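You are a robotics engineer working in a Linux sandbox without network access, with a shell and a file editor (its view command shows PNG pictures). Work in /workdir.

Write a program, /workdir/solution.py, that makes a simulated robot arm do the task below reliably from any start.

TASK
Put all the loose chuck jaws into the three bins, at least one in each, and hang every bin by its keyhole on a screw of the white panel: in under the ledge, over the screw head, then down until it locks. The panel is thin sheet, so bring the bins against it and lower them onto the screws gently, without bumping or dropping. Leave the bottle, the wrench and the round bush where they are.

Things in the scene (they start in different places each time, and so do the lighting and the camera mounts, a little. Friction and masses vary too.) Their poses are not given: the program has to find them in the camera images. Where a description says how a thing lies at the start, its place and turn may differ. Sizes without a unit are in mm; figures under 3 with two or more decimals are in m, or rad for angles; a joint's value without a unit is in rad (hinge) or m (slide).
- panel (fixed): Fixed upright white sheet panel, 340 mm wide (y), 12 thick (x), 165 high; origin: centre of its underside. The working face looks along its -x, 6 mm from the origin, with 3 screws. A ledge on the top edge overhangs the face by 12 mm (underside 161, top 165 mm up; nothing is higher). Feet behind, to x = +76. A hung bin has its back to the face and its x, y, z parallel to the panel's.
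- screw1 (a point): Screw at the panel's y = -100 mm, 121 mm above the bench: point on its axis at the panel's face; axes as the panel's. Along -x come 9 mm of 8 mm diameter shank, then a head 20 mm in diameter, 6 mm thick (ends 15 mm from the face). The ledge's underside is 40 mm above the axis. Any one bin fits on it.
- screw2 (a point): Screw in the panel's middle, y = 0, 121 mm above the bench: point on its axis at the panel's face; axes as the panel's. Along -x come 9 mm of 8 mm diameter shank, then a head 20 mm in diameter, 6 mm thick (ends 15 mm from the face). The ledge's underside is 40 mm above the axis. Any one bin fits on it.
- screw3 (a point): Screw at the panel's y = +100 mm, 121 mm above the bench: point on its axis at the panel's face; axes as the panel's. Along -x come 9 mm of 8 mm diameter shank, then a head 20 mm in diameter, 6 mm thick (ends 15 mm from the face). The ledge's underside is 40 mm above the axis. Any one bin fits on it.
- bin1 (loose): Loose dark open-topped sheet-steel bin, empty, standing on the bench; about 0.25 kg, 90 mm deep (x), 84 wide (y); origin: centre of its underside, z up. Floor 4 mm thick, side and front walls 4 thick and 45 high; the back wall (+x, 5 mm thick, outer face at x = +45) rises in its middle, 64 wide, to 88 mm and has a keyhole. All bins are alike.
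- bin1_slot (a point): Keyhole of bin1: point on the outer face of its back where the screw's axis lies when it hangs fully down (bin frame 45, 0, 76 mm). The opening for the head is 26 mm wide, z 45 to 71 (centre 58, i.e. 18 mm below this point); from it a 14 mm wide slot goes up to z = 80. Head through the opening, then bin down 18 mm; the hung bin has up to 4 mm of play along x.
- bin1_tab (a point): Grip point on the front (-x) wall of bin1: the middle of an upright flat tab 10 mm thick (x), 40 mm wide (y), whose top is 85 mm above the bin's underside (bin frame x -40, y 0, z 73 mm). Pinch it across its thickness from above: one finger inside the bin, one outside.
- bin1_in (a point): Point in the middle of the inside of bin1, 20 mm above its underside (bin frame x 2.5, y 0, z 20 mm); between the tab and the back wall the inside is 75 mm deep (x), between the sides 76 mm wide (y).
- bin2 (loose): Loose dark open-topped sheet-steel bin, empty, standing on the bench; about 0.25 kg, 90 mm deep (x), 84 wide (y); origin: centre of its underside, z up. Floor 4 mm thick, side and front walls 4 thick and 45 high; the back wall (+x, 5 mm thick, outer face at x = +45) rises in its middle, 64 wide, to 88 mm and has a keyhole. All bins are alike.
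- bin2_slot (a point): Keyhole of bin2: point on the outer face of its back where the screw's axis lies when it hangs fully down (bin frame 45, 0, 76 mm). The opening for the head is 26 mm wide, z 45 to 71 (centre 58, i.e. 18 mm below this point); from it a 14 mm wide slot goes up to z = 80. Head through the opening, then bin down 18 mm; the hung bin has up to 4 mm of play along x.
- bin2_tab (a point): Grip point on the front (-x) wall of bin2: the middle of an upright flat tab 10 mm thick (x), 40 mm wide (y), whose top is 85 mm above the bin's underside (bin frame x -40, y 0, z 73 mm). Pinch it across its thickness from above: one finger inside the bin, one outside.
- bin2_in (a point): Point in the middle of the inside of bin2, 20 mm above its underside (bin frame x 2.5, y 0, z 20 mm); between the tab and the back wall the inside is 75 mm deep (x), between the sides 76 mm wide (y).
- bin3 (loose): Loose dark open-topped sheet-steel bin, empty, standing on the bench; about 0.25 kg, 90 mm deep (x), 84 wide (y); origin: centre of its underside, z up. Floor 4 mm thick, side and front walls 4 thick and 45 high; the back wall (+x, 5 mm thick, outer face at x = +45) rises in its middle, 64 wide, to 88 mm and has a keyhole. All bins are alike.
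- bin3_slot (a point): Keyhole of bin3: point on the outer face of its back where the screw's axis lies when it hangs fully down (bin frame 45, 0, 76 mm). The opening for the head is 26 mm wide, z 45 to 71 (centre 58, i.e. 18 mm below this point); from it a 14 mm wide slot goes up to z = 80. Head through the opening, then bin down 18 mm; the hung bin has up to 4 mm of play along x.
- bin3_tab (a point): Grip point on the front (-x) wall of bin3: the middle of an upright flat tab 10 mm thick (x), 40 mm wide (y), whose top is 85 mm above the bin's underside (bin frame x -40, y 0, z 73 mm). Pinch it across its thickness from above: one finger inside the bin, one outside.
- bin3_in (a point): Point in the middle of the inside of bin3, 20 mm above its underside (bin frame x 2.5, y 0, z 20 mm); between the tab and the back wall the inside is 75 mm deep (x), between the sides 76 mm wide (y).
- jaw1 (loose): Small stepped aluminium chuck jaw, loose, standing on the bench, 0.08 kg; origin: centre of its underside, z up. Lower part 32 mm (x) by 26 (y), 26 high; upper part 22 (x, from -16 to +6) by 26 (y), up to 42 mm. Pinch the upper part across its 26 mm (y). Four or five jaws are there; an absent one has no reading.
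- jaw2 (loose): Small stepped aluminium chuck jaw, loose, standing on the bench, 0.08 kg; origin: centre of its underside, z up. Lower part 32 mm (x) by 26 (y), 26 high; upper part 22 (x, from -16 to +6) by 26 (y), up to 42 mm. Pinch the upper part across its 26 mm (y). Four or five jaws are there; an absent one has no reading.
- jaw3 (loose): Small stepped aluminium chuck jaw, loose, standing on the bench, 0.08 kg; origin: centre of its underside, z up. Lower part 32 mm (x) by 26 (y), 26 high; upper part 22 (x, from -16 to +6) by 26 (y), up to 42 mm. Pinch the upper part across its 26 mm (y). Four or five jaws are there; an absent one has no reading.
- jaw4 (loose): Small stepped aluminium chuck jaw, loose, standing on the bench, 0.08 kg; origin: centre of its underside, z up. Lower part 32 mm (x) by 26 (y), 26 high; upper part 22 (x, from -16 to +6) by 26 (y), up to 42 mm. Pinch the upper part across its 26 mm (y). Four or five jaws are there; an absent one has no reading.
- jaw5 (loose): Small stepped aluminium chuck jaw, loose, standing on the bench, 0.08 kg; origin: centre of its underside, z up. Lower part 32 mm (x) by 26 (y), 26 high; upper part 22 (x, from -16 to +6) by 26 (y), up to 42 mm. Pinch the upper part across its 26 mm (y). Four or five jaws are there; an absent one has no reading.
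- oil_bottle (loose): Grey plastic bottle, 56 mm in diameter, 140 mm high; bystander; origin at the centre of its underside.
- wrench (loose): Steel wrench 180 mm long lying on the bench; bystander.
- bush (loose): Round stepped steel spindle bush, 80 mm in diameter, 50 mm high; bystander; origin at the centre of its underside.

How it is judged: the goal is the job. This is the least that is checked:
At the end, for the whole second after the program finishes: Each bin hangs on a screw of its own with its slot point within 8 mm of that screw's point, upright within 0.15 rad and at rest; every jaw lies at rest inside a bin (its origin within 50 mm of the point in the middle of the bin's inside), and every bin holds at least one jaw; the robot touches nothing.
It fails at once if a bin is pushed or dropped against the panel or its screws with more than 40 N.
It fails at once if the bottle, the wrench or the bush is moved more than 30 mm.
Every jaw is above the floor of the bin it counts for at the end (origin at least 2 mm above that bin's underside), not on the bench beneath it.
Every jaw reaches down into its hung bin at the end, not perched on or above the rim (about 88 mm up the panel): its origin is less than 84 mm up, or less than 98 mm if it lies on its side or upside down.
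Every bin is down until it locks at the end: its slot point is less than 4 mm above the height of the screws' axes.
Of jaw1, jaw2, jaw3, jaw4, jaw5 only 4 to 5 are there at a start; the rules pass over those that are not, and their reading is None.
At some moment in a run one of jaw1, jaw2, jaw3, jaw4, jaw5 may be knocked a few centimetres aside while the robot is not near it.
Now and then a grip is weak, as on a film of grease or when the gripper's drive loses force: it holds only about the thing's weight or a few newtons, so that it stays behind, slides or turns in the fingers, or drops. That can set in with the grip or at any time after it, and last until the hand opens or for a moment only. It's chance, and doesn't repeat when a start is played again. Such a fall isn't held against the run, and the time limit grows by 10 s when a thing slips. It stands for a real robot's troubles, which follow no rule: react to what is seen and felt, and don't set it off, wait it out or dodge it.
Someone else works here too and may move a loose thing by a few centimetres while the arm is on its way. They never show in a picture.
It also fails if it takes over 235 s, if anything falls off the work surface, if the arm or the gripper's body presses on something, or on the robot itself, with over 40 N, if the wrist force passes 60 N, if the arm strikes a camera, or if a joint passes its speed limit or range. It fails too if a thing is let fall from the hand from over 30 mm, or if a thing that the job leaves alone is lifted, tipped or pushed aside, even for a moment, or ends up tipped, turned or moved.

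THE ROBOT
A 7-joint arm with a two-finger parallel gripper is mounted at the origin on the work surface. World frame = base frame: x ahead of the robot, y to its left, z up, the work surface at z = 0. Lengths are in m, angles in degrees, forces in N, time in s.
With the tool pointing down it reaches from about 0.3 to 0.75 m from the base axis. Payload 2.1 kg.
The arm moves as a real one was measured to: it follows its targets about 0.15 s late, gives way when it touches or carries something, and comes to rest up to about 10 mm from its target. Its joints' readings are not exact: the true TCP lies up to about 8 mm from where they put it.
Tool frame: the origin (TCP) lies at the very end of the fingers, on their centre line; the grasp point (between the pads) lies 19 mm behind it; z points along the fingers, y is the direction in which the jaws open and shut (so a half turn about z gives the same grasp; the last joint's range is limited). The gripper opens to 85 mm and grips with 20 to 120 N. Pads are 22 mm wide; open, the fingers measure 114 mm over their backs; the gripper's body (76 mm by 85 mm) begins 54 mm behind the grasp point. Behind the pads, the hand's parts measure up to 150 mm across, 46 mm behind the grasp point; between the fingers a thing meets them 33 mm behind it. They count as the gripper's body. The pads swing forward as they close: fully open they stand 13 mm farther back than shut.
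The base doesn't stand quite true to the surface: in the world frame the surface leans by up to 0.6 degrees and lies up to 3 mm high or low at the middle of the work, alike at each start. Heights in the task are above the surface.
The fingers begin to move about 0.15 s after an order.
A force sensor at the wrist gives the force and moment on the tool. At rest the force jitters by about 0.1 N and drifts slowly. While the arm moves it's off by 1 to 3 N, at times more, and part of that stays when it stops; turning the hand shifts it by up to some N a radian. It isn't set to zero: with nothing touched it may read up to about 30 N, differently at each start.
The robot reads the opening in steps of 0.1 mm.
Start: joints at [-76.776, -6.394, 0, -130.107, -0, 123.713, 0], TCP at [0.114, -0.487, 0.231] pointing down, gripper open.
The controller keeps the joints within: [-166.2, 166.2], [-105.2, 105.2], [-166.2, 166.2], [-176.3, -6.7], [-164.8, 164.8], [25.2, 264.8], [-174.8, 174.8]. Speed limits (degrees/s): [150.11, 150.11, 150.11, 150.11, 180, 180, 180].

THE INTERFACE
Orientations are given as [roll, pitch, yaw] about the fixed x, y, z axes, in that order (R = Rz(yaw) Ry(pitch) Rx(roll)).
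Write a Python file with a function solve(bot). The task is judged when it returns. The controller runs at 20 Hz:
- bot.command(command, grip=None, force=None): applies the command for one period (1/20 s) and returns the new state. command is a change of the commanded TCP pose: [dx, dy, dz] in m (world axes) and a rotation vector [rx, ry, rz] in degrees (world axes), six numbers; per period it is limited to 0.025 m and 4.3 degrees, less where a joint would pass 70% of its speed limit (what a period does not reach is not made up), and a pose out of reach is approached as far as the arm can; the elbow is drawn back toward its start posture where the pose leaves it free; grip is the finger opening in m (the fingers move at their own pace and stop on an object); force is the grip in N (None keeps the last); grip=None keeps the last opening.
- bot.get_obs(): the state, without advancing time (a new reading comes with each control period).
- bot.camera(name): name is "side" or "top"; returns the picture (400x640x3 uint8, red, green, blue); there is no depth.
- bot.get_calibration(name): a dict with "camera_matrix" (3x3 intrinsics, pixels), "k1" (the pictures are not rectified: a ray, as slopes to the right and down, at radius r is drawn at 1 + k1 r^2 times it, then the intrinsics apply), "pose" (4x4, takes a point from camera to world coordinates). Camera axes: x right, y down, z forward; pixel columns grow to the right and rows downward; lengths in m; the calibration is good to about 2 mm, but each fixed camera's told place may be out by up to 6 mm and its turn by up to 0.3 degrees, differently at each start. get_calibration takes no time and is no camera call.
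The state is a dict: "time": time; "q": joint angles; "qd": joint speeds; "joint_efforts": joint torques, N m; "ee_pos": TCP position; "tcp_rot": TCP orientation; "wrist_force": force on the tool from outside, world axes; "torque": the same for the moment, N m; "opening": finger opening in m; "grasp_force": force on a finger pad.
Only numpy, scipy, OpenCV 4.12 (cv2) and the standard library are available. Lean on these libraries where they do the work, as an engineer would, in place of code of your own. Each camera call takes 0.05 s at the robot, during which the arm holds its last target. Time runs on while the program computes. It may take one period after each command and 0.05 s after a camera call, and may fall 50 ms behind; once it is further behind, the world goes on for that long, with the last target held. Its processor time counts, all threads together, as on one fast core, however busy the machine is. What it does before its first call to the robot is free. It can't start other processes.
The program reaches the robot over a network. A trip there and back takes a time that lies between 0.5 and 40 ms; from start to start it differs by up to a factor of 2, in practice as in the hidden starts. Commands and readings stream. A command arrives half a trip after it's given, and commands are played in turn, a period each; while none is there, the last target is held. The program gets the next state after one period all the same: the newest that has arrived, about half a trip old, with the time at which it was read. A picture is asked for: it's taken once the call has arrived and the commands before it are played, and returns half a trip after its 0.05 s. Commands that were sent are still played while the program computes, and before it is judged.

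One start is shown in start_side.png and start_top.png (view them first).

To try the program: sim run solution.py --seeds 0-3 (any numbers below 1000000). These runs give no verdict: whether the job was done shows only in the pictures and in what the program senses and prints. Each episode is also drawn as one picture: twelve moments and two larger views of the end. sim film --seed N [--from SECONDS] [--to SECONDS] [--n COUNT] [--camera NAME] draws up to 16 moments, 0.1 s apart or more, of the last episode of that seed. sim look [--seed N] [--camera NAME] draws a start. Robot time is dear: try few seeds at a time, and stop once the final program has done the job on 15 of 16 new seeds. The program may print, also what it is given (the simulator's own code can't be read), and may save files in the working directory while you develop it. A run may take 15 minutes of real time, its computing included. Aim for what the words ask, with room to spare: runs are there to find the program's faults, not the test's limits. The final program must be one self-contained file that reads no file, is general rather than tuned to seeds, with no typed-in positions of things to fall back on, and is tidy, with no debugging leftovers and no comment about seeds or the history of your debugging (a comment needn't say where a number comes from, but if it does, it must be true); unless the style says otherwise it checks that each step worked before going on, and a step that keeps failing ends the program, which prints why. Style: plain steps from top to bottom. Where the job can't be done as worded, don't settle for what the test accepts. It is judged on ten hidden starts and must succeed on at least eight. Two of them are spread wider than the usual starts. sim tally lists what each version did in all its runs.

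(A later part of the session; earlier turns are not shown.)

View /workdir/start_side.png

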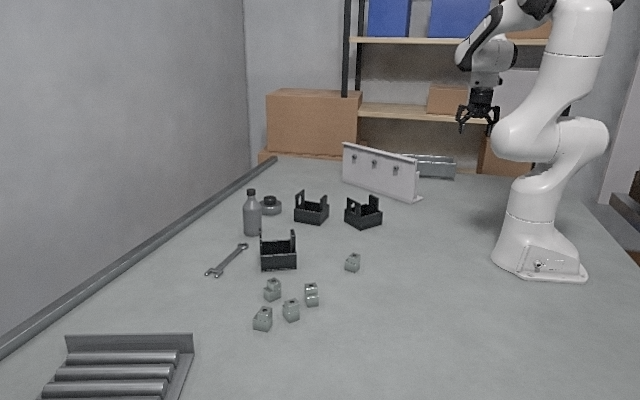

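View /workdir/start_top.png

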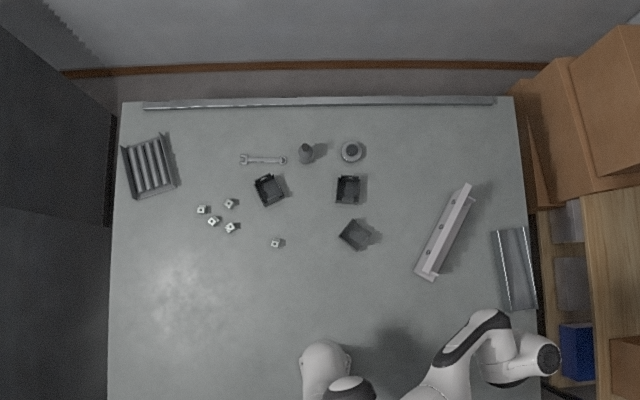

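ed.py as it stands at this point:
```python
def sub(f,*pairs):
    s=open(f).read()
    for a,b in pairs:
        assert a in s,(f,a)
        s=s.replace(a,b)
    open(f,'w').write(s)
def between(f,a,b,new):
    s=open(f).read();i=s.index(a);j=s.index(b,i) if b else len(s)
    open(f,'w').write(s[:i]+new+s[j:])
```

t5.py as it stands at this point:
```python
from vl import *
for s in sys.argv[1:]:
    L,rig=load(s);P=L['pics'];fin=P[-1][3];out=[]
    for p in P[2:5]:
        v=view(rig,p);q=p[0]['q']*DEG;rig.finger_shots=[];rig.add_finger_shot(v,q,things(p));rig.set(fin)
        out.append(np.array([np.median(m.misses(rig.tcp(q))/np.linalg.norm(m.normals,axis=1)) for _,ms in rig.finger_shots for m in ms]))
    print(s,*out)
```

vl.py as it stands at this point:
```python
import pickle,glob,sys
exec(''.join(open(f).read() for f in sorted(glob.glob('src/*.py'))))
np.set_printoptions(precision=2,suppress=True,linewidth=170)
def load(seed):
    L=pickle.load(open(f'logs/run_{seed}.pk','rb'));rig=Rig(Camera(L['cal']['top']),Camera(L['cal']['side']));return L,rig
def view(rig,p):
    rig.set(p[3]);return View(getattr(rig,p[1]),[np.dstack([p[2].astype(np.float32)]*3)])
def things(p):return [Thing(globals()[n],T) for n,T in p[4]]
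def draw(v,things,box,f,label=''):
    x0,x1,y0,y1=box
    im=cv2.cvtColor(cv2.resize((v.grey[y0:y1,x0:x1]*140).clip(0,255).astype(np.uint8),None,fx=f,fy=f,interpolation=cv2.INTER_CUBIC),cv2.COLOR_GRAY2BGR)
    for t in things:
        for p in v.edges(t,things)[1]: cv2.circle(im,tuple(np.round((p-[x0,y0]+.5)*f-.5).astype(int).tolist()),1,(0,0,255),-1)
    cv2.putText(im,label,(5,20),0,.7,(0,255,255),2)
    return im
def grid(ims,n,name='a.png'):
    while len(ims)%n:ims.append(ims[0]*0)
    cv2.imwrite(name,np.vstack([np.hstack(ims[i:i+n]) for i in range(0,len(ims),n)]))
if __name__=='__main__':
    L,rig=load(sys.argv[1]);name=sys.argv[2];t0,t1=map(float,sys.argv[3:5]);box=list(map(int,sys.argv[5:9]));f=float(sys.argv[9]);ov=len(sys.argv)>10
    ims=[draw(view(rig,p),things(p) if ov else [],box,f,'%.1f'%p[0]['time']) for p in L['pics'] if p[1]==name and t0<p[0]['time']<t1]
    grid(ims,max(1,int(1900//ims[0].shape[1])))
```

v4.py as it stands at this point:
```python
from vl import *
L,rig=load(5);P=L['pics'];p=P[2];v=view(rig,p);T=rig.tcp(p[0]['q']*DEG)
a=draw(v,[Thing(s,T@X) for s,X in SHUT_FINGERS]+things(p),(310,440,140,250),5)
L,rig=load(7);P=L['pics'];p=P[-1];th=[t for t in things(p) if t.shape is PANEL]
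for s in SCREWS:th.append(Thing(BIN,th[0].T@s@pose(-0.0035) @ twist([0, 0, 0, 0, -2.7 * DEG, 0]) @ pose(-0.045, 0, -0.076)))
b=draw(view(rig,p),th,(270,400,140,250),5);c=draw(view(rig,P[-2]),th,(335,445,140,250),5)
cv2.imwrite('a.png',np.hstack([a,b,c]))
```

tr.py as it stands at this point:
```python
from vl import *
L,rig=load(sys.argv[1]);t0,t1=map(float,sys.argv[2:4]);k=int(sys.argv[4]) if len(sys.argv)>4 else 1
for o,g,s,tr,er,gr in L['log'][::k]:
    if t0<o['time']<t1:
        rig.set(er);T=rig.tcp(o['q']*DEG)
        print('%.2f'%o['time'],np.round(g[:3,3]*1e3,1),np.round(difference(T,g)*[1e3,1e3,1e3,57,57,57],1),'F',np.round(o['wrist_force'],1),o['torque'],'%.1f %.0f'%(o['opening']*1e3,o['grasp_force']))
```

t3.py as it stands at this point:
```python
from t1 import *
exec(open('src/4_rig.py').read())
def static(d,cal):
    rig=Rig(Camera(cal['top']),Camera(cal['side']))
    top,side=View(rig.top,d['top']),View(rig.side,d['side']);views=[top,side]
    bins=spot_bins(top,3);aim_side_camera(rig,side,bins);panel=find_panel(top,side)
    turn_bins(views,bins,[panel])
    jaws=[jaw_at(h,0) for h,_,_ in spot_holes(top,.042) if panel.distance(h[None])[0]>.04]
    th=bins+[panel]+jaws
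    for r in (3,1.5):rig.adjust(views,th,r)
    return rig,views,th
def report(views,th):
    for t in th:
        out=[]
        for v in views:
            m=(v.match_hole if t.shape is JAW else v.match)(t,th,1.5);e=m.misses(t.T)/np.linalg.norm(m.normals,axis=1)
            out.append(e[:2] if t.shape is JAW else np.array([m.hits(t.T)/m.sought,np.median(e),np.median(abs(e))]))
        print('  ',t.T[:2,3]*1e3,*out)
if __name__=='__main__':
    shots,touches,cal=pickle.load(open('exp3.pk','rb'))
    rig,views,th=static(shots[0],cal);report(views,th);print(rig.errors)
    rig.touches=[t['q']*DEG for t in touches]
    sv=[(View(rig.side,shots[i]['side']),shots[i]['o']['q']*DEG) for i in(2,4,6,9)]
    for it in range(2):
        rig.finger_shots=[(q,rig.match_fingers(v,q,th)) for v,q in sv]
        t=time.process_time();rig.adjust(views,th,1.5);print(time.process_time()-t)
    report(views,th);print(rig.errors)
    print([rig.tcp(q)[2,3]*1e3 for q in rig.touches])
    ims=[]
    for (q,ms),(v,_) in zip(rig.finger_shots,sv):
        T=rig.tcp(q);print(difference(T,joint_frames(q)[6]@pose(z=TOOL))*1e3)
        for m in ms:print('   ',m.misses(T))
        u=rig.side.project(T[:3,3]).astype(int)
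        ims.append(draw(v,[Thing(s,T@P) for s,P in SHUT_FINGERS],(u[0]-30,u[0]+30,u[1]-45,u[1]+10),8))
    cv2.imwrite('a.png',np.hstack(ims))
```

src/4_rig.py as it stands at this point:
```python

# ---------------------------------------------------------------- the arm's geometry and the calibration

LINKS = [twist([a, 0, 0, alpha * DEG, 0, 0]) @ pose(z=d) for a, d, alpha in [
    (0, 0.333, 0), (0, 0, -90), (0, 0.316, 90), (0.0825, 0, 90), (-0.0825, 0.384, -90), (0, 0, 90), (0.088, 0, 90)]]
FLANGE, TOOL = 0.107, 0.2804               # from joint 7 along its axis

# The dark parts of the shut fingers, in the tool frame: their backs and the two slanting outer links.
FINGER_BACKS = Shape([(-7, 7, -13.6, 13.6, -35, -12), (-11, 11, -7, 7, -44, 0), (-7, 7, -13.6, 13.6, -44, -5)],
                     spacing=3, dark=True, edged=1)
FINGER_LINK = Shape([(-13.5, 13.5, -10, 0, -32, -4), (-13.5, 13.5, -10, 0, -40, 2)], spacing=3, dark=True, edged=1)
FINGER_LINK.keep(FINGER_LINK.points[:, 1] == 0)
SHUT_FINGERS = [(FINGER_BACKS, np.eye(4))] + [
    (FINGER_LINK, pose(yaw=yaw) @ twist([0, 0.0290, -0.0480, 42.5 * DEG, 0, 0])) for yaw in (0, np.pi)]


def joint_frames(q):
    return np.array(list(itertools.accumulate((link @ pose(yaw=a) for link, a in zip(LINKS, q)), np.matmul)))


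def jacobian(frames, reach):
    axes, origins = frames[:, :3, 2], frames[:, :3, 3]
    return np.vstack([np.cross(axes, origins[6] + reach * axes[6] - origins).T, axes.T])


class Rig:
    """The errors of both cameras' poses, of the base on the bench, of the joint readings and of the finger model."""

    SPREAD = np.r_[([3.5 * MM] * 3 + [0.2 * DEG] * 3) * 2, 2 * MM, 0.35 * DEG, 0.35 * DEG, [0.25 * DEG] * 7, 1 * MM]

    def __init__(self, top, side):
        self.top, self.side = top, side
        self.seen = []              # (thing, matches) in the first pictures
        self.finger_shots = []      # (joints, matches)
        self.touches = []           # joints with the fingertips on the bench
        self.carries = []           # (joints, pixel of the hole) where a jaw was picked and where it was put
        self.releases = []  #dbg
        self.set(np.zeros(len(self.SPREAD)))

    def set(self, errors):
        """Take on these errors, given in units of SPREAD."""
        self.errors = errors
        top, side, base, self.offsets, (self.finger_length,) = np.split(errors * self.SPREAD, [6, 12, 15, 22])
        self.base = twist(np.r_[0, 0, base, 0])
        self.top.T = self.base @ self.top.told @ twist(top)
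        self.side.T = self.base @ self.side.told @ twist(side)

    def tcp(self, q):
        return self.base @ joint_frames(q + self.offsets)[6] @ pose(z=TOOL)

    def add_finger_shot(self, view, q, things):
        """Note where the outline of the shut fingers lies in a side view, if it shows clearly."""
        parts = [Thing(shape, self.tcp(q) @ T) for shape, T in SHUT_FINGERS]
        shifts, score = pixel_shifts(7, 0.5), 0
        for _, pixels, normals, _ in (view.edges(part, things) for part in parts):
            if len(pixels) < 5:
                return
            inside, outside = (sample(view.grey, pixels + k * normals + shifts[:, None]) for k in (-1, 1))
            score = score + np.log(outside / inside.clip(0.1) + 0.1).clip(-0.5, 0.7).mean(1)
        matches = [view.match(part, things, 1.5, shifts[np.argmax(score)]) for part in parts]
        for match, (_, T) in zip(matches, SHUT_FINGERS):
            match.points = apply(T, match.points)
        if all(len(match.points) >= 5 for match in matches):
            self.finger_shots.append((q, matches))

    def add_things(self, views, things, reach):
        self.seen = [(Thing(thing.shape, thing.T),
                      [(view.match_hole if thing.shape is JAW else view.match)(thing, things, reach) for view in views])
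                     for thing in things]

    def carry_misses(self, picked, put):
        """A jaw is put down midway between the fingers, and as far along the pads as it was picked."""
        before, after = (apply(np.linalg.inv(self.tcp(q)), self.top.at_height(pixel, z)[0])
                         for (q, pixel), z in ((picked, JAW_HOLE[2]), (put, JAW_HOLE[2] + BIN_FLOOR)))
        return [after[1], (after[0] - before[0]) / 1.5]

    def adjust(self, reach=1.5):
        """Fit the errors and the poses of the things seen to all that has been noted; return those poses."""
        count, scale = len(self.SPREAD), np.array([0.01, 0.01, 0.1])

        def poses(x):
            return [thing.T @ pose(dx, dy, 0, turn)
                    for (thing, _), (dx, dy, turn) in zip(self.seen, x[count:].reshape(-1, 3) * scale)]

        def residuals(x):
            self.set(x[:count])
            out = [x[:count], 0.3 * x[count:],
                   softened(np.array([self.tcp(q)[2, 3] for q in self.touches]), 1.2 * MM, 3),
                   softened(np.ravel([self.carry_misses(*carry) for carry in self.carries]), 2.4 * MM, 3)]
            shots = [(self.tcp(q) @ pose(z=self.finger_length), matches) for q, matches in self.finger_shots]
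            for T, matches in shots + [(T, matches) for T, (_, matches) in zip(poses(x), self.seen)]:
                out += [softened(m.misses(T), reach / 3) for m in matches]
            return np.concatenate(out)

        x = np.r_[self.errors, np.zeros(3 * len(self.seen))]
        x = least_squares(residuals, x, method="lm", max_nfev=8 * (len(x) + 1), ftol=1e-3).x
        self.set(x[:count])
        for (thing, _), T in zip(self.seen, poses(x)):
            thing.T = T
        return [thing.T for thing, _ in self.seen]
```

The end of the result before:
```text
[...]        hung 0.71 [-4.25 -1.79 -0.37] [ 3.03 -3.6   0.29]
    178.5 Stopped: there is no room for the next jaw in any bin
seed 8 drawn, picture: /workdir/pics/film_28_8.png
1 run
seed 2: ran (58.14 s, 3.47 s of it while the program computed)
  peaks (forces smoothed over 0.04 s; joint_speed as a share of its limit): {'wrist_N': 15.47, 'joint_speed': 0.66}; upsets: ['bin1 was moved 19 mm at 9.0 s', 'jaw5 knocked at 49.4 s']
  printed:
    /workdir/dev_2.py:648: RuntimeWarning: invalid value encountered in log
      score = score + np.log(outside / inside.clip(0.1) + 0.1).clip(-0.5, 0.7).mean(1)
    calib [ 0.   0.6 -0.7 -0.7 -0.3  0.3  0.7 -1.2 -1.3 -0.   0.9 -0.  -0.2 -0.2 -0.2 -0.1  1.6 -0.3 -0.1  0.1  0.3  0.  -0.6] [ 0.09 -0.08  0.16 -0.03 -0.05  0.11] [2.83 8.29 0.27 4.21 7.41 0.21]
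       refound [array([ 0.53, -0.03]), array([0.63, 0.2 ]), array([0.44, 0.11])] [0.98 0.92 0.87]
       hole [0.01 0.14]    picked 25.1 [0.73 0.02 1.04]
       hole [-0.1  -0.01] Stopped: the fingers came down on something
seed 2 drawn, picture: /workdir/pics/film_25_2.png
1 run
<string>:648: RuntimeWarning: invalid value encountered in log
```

```bash
cd /workdir; python3 - <<'E'
from ed import *
sub('src/4_rig.py',("np.log(outside / inside.clip(0.1) + 0.1).clip(-0.5, 0.7)","np.log(outside.clip(0.1) / inside.clip(0.1)).clip(-0.5, 0.7)"))
E
python3 t5.py 0 3 5 7 8; cat > v4.py <<'E'
from vl import *
L,rig=load(5);P=L['pics'];ims=[]
for p in P:
    if p[1]=='side' and (104<p[0]['time']<111 or 150<p[0]['time']<154 or p[0]['time']>170):
        v=view(rig,p);T=rig.tcp(p[0]['q']*DEG);th=things(p)
        if p[0]['time']<170:
            g=TAB_GRIP if (T@np.linalg.inv(TAB_GRIP))[1,0]<0 else TAB_GRIP@HALF_TURN
            th+=[Thing(BIN,T@np.linalg.inv(g)),Thing(hand_shape(9),T)]
        ims.append(draw(v,th,(280,410,130,230),7,'%.1f'%p[0]['time']))
grid(ims,2)
E
python3 v4.py; cp a.png b.png; python3 vl.py 8 top 70 190 220 440 160 310 2.8 1;  python3 tr.py 8 81.5 86.5 2
```

View /workdir/b.png

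View /workdir/a.png

```text
0 [-0.12  0.02 -0.03] [-0.06  0.14  0.09] [-0.05  0.41  0.25]
3 [0.07 0.1  0.18] [0.01 0.18 0.34] [-0.01  0.31  0.27]
5 [-0.21  0.08  0.03] [-0.16 -0.04  0.06] [-0.1   0.26  0.18]
7 [-0.03 -0.05  0.19] [0.11 0.09 0.07] [-0.01  0.21 -0.16]
8 [ 0.35 -0.08  0.14] [0.3  0.22 0.25] [0.08 0.47 0.26]
81.57 [500.6 235.9 125. ] [-1.7  1.6  9.9 -0.2 -0.3 -1.4] F [1.9 0.9 7.4] [ 0.07  0.21 -0.03] 25.1 40
81.67 [498.5 224.2 125. ] [-0.3 10.7  4.3 -0.4  0.1 -3.1] F [1.8 1.8 6.1] [ 0.18  0.17 -0.04] 25.1 40
81.77 [495.2 205.9 125. ] [ 3.  19.5 -2.4 -0.5  0.3 -4.6] F [2.4 1.8 5.3] [ 0.22  0.12 -0.03] 25.1 40
81.87 [490.8 180.9 125. ] [ 6.  26.1 -6.2 -0.6  0.5 -6.3] F [2.2 1.8 5.4] [ 0.19  0.12 -0.02] 25.1 40
81.97 [485.6 151.  125. ] [ 7.7 29.4 -4.8 -0.5  0.6 -7.5] F [2.9 1.9 5.6] [ 0.15  0.12 -0.04] 25.1 40
82.07 [480.5 121.1 125. ] [ 7.3 27.2 -1.4 -0.4  0.6 -7.6] F [ 2.4 -0.4  6. ] [-0.    0.15 -0.03] 25.1 40
82.17 [475.5  91.2 125. ] [ 5.7 25.7  1.3 -0.2  0.5 -7.5] F [1.4 1.6 6.2] [-0.05  0.17 -0.03] 25.1 40
82.27 [470.5  61.4 125. ] [ 4.  26.1  2.1 -0.   0.4 -7.4] F [2.  1.8 4. ] [-0.05  0.19 -0.03] 25.1 40
82.37 [465.6  31.7 125. ] [ 3.1 27.6  1.6  0.1  0.3 -7.4] F [2.8 2.2 4.7] [-0.05  0.2  -0.03] 25.1 40
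82.47 [460.7   2.1 125. ] [ 2.9 28.6  1.   0.3  0.2 -7.5] F [4.  2.7 3.6] [-0.08  0.19 -0.02] 25.1 40
82.57 [455.9 -27.5 125. ] [ 3.3 29.   0.7  0.5  0.1 -7.5] F [1.8 3.6 5.3] [-0.1   0.17 -0.02] 25.1 40
82.67 [451.9 -52.1 125. ] [ 2.7 24.1  0.8  0.5  0.  -6.4] F [3.1 1.6 5.8] [-0.18  0.18 -0.01] 25.1 40
82.77 [449.  -70.1 125. ] [ 1.3 16.7  1.   0.6 -0.  -4.7] F [ 1.9 -0.7  6.8] [-0.27  0.2  -0.02] 25.7 16
82.92 [446.6 -84.7 125. ] [ 0.1  8.7  0.7  0.5 -0.  -2.1] F [2.  2.1 5.8] [-0.25  0.18 -0.01] 24.9 47
83.02 [446.3 -86.4 125. ] [-0.2  3.7  0.6  0.5 -0.  -0.4] F [1.9 1.9 5.6] [-0.23  0.17 -0.  ] 24.9 47
83.12 [446.3 -86.4 125. ] [-0.1  1.7  0.3  0.5 -0.   0.1] F [2.3 2.4 5.3] [-0.19  0.15 -0.  ] 24.9 47
83.17 [444.1 -86.3 125. ] [2.2 1.6 0.1 0.4 0.  0.1] F [2.4 3.2 5.3] [-0.13  0.14 -0.01] 24.9 47
83.27 [433.2 -85.6 125. ] [11.9  0.6 -0.5  0.4  0.1  0.1] F [3.7 3.1 6. ] [-0.16 -0.   -0.  ] 24.9 47
83.37 [413.5 -84.5 125. ] [21.7 -0.7 -3.1  0.4  0.6  0.1] F [4.3 2.9 5.7] [-0.16 -0.01  0.01] 24.9 47
83.47 [387.3 -82.9 125. ] [28.6 -1.7 -4.9  0.5  1.1  0.1] F [3.1 3.  4.9] [-0.17 -0.03  0.  ] 24.9 47
83.57 [367.6 -81.7 125. ] [21.6 -1.5 -4.3  0.6  1.3  0. ] F [2.7 2.7 4.6] [-0.18  0.19  0.  ] 24.9 47
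83.67 [356.6 -81.1 125. ] [10.2  0.  -0.4  0.8  0.7  0.1] F [0.7 2.5 4.4] [-0.18  0.29  0.01] 24.9 47
83.77 [354.4 -81.  122.5] [-0.2  2.3  6.3  0.8 -0.1  0.2] F [1.  3.4 5.6] [-0.14  0.3   0.01] 24.9 47
83.87 [354.4 -81.  117.6] [-4.   3.5 12.6  0.8 -0.7  0.2] F [1.3 3.3 6.5] [-0.13  0.24  0.02] 24.9 47
83.97 [354.4 -81.  112.6] [-3.   2.9 12.2  0.6 -0.8  0.1] F [1.9 3.2 6.3] [-0.14  0.17 -0.  ] 24.9 47
84.07 [354.4 -81.  107.7] [-1.8  1.5  8.6  0.3 -0.4  0.1] F [2.4 3.  5.4] [-0.17  0.15 -0.  ] 24.9 47
84.17 [354.4 -81.  102.7] [-0.9  0.5  5.2  0.1  0.1  0.2] F [2.1 2.6 5. ] [-0.16  0.14 -0.01] 24.9 47
84.27 [354.4 -81.   97.8] [-0.2 -0.1  3.8 -0.1  0.3  0.3] F [2.7 2.6 5.8] [-0.15  0.13 -0.  ] 24.9 47
84.37 [354.4 -81.   92.8] [ 0.1 -0.5  3.7 -0.2  0.4  0.3] F [2.3 2.7 5.8] [-0.14  0.13 -0.  ] 24.9 47
84.47 [354.4 -81.   87.9] [-0.2 -0.2  4.  -0.1  0.3  0.1] F [2.5 2.8 5.2] [-0.14  0.14  0.01] 24.9 47
84.57 [354.4 -81.   82.9] [-0.6  0.4  4.4  0.   0.3 -0.2] F [2.3 2.7 5.5] [-0.13  0.15  0.  ] 24.9 47
84.67 [354.4 -81.   78. ] [-0.8  0.7  4.7  0.   0.2 -0.2] F [2.7 2.7 6.1] [-0.13  0.15 -0.  ] 24.9 47
84.77 [354.4 -81.   73.1] [-0.8  0.5  5.  -0.1  0.2 -0. ] F [2.3 3.1 5.3] [-0.13  0.15 -0.01] 24.9 47
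84.87 [354.4 -81.   68.1] [-0.8  0.3  5.  -0.1  0.2  0. ] F [2.2 2.8 5.4] [-0.15  0.16 -0.01] 24.9 47
84.97 [354.4 -81.   63.2] [-0.7  0.7  5.1  0.1  0.2 -0. ] F [2.6 2.5 5.2] [-0.14  0.15 -0.01] 24.9 47
85.07 [354.4 -81.   58.2] [-0.4  0.9  5.1  0.1  0.2 -0.1] F [2.1 2.7 5.4] [-0.13  0.14  0.01] 24.9 47
85.17 [354.4 -81.   53.3] [-0.5  0.6  5.   0.   0.2 -0.1] F [2.1 3.  4.8] [-0.14  0.14  0.01] 24.9 47
85.27 [354.4 -81.   48.3] [-0.8  0.2  4.9 -0.1  0.3 -0. ] F [2.1 2.3 5.2] [-0.14  0.16  0.01] 24.9 47
85.37 [354.4 -81.   43.4] [-0.9  0.6  4.9 -0.   0.2 -0.1] F [2.2 2.2 5.3] [-0.13  0.16  0.  ] 24.9 47
85.47 [354.4 -81.   38.4] [-0.8  0.9  5.   0.1  0.2 -0. ] F [2.1 2.6 4.8] [-0.14  0.15  0.  ] 24.9 47
85.57 [354.4 -81.   33.5] [-1.   1.   5.1  0.1  0.2 -0. ] F [1.9 2.6 5.4] [-0.13  0.14 -0.  ] 24.9 47
85.67 [354.4 -81.   31. ] [-1.2  0.8  2.7  0.   0.2 -0.1] F [2.5 2.8 6. ] [-0.13  0.14  0.01] 24.9 47
85.77 [354.4 -81.   31. ] [-0.9  0.6 -1.3 -0.   0.2 -0.1] F [1.8 3.1 4.6] [-0.14  0.19 -0.  ] 24.9 47
85.87 [354.4 -81.   29.5] [ 0.4  0.2 -0.3 -0.1  0.2 -0. ] F [2.6 2.9 5.2] [-0.14  0.11 -0.01] 24.9 47
85.97 [354.4 -81.   28. ] [ 0.5 -0.   1.3 -0.1  0.1  0. ] F [2.2 2.9 5.6] [-0.15  0.13  0.  ] 24.9 47
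86.07 [354.4 -81.   26.5] [-0.4  0.4  2.3  0.   0.2  0. ] F [2.2 3.  5.1] [-0.14  0.15  0.  ] 24.9 47
86.17 [354.4 -81.   28.6] [-0.3  0.6 -0.1  0.1 -0.   0. ] F [1.3 2.9 9.3] [-0.04  0.37  0.01] 24.9 47
86.27 [354.4 -81.   28.6] [ 0.2  0.5 -0.   0.1 -0.2 -0. ] F [1.5 2.8 8.5] [-0.02  0.33  0.01] 24.9 47
86.37 [354.4 -81.   28.6] [ 0.8  0.4  0.3  0.1 -0.2  0. ] F [2.2 2.7 5.9] [-0.14  0.16 -0.  ] 26.6 0
86.47 [354.4 -81.   28.6] [ 1.1  0.4  0.5  0.1 -0.1  0. ] F [2.4 2.6 6. ] [-0.14  0.16 -0.  ] 30.6 0
Traceback (most recent call last):
  File "/workdir/vl.py", line 21, in <module>
    ims=[draw(view(rig,p),things(p) if ov else [],box,f,'%.1f'%p[0]['time']) for p in L['pics'] if p[1]==name and t0<p[0]['time']<t1]
                          ~~~~~~^^^
  File "/workdir/vl.py", line 8, in things
    def things(p):return [Thing(globals()[n],T) for n,T in p[4]]
                                ~~~~~~~~~^^^
KeyError: '?'
```

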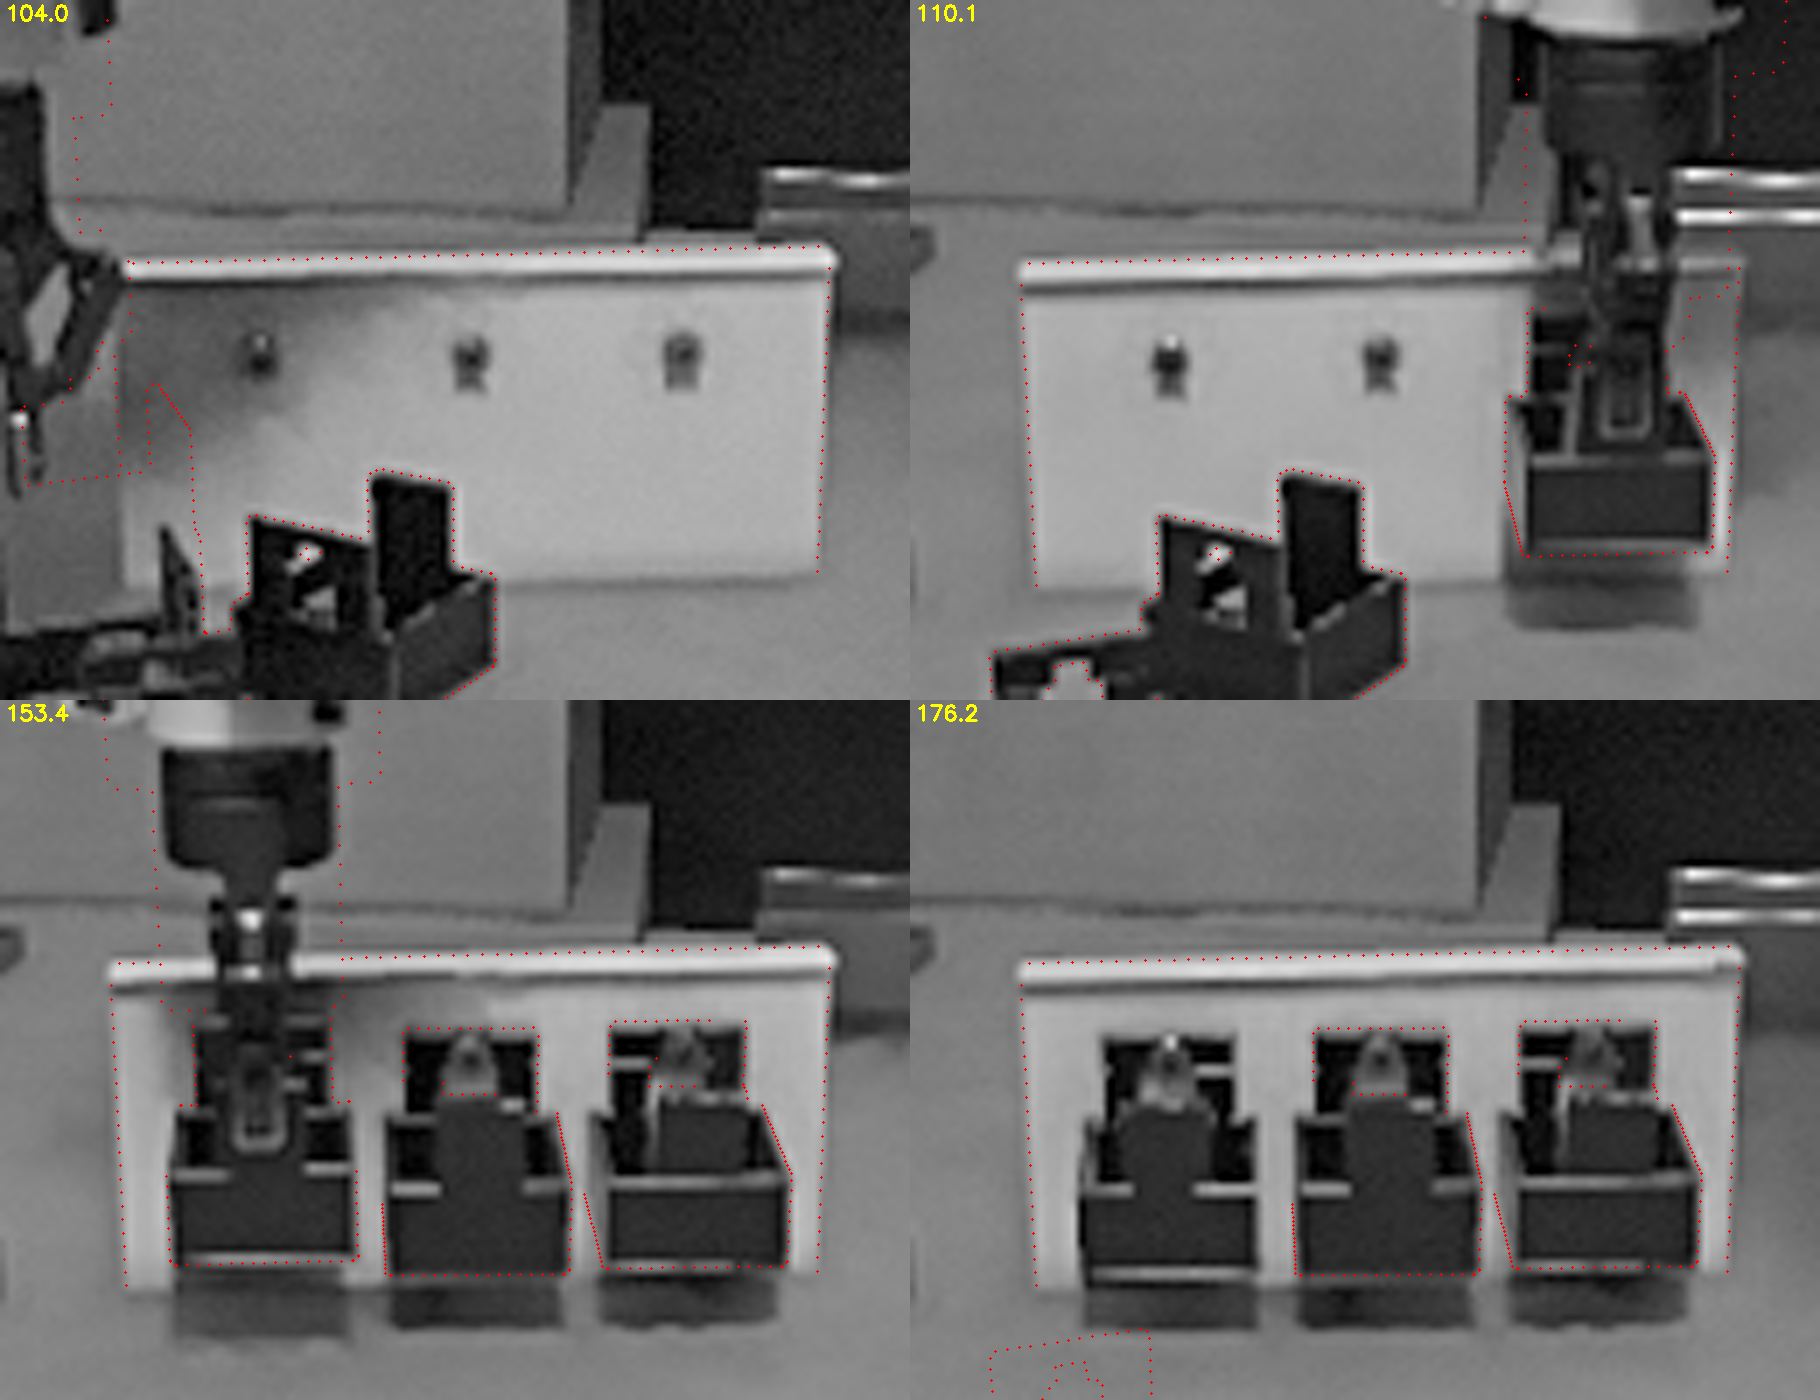

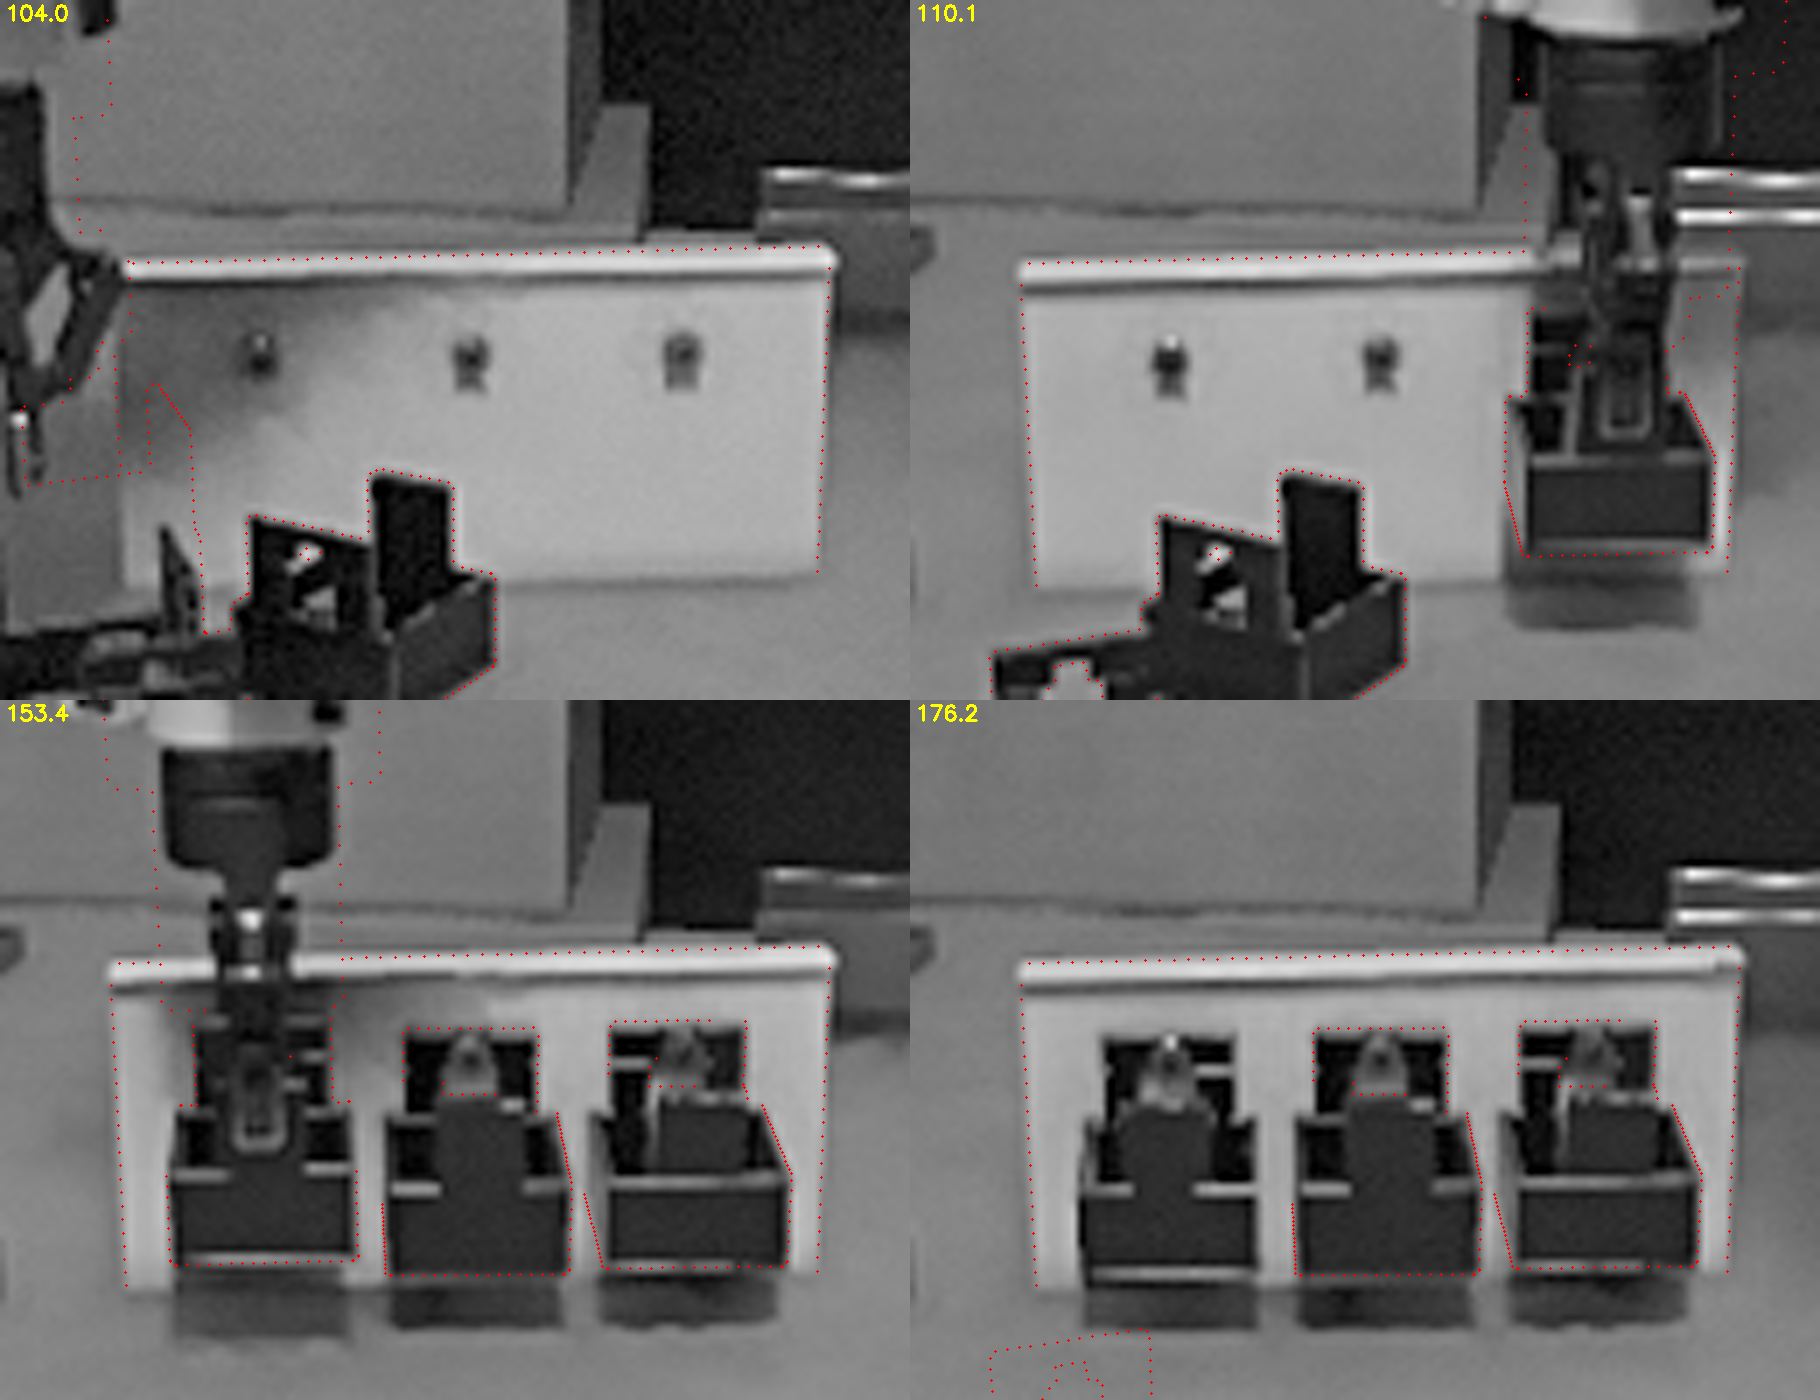

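```bash
cd /workdir; sed -i "s/def things(p):return \[Thing(globals()\[n\],T) for n,T in p\[4\]\]/def things(p):return [Thing(globals()[n],T) for n,T in p[4] if n!='?']/" vl.py; python3 vl.py 8 top 80 190 220 450 160 330 2.7; cp a.png b.png; python3 vl.py 2 side 20 190 200 400 190 340 3
```

View /workdir/b.png

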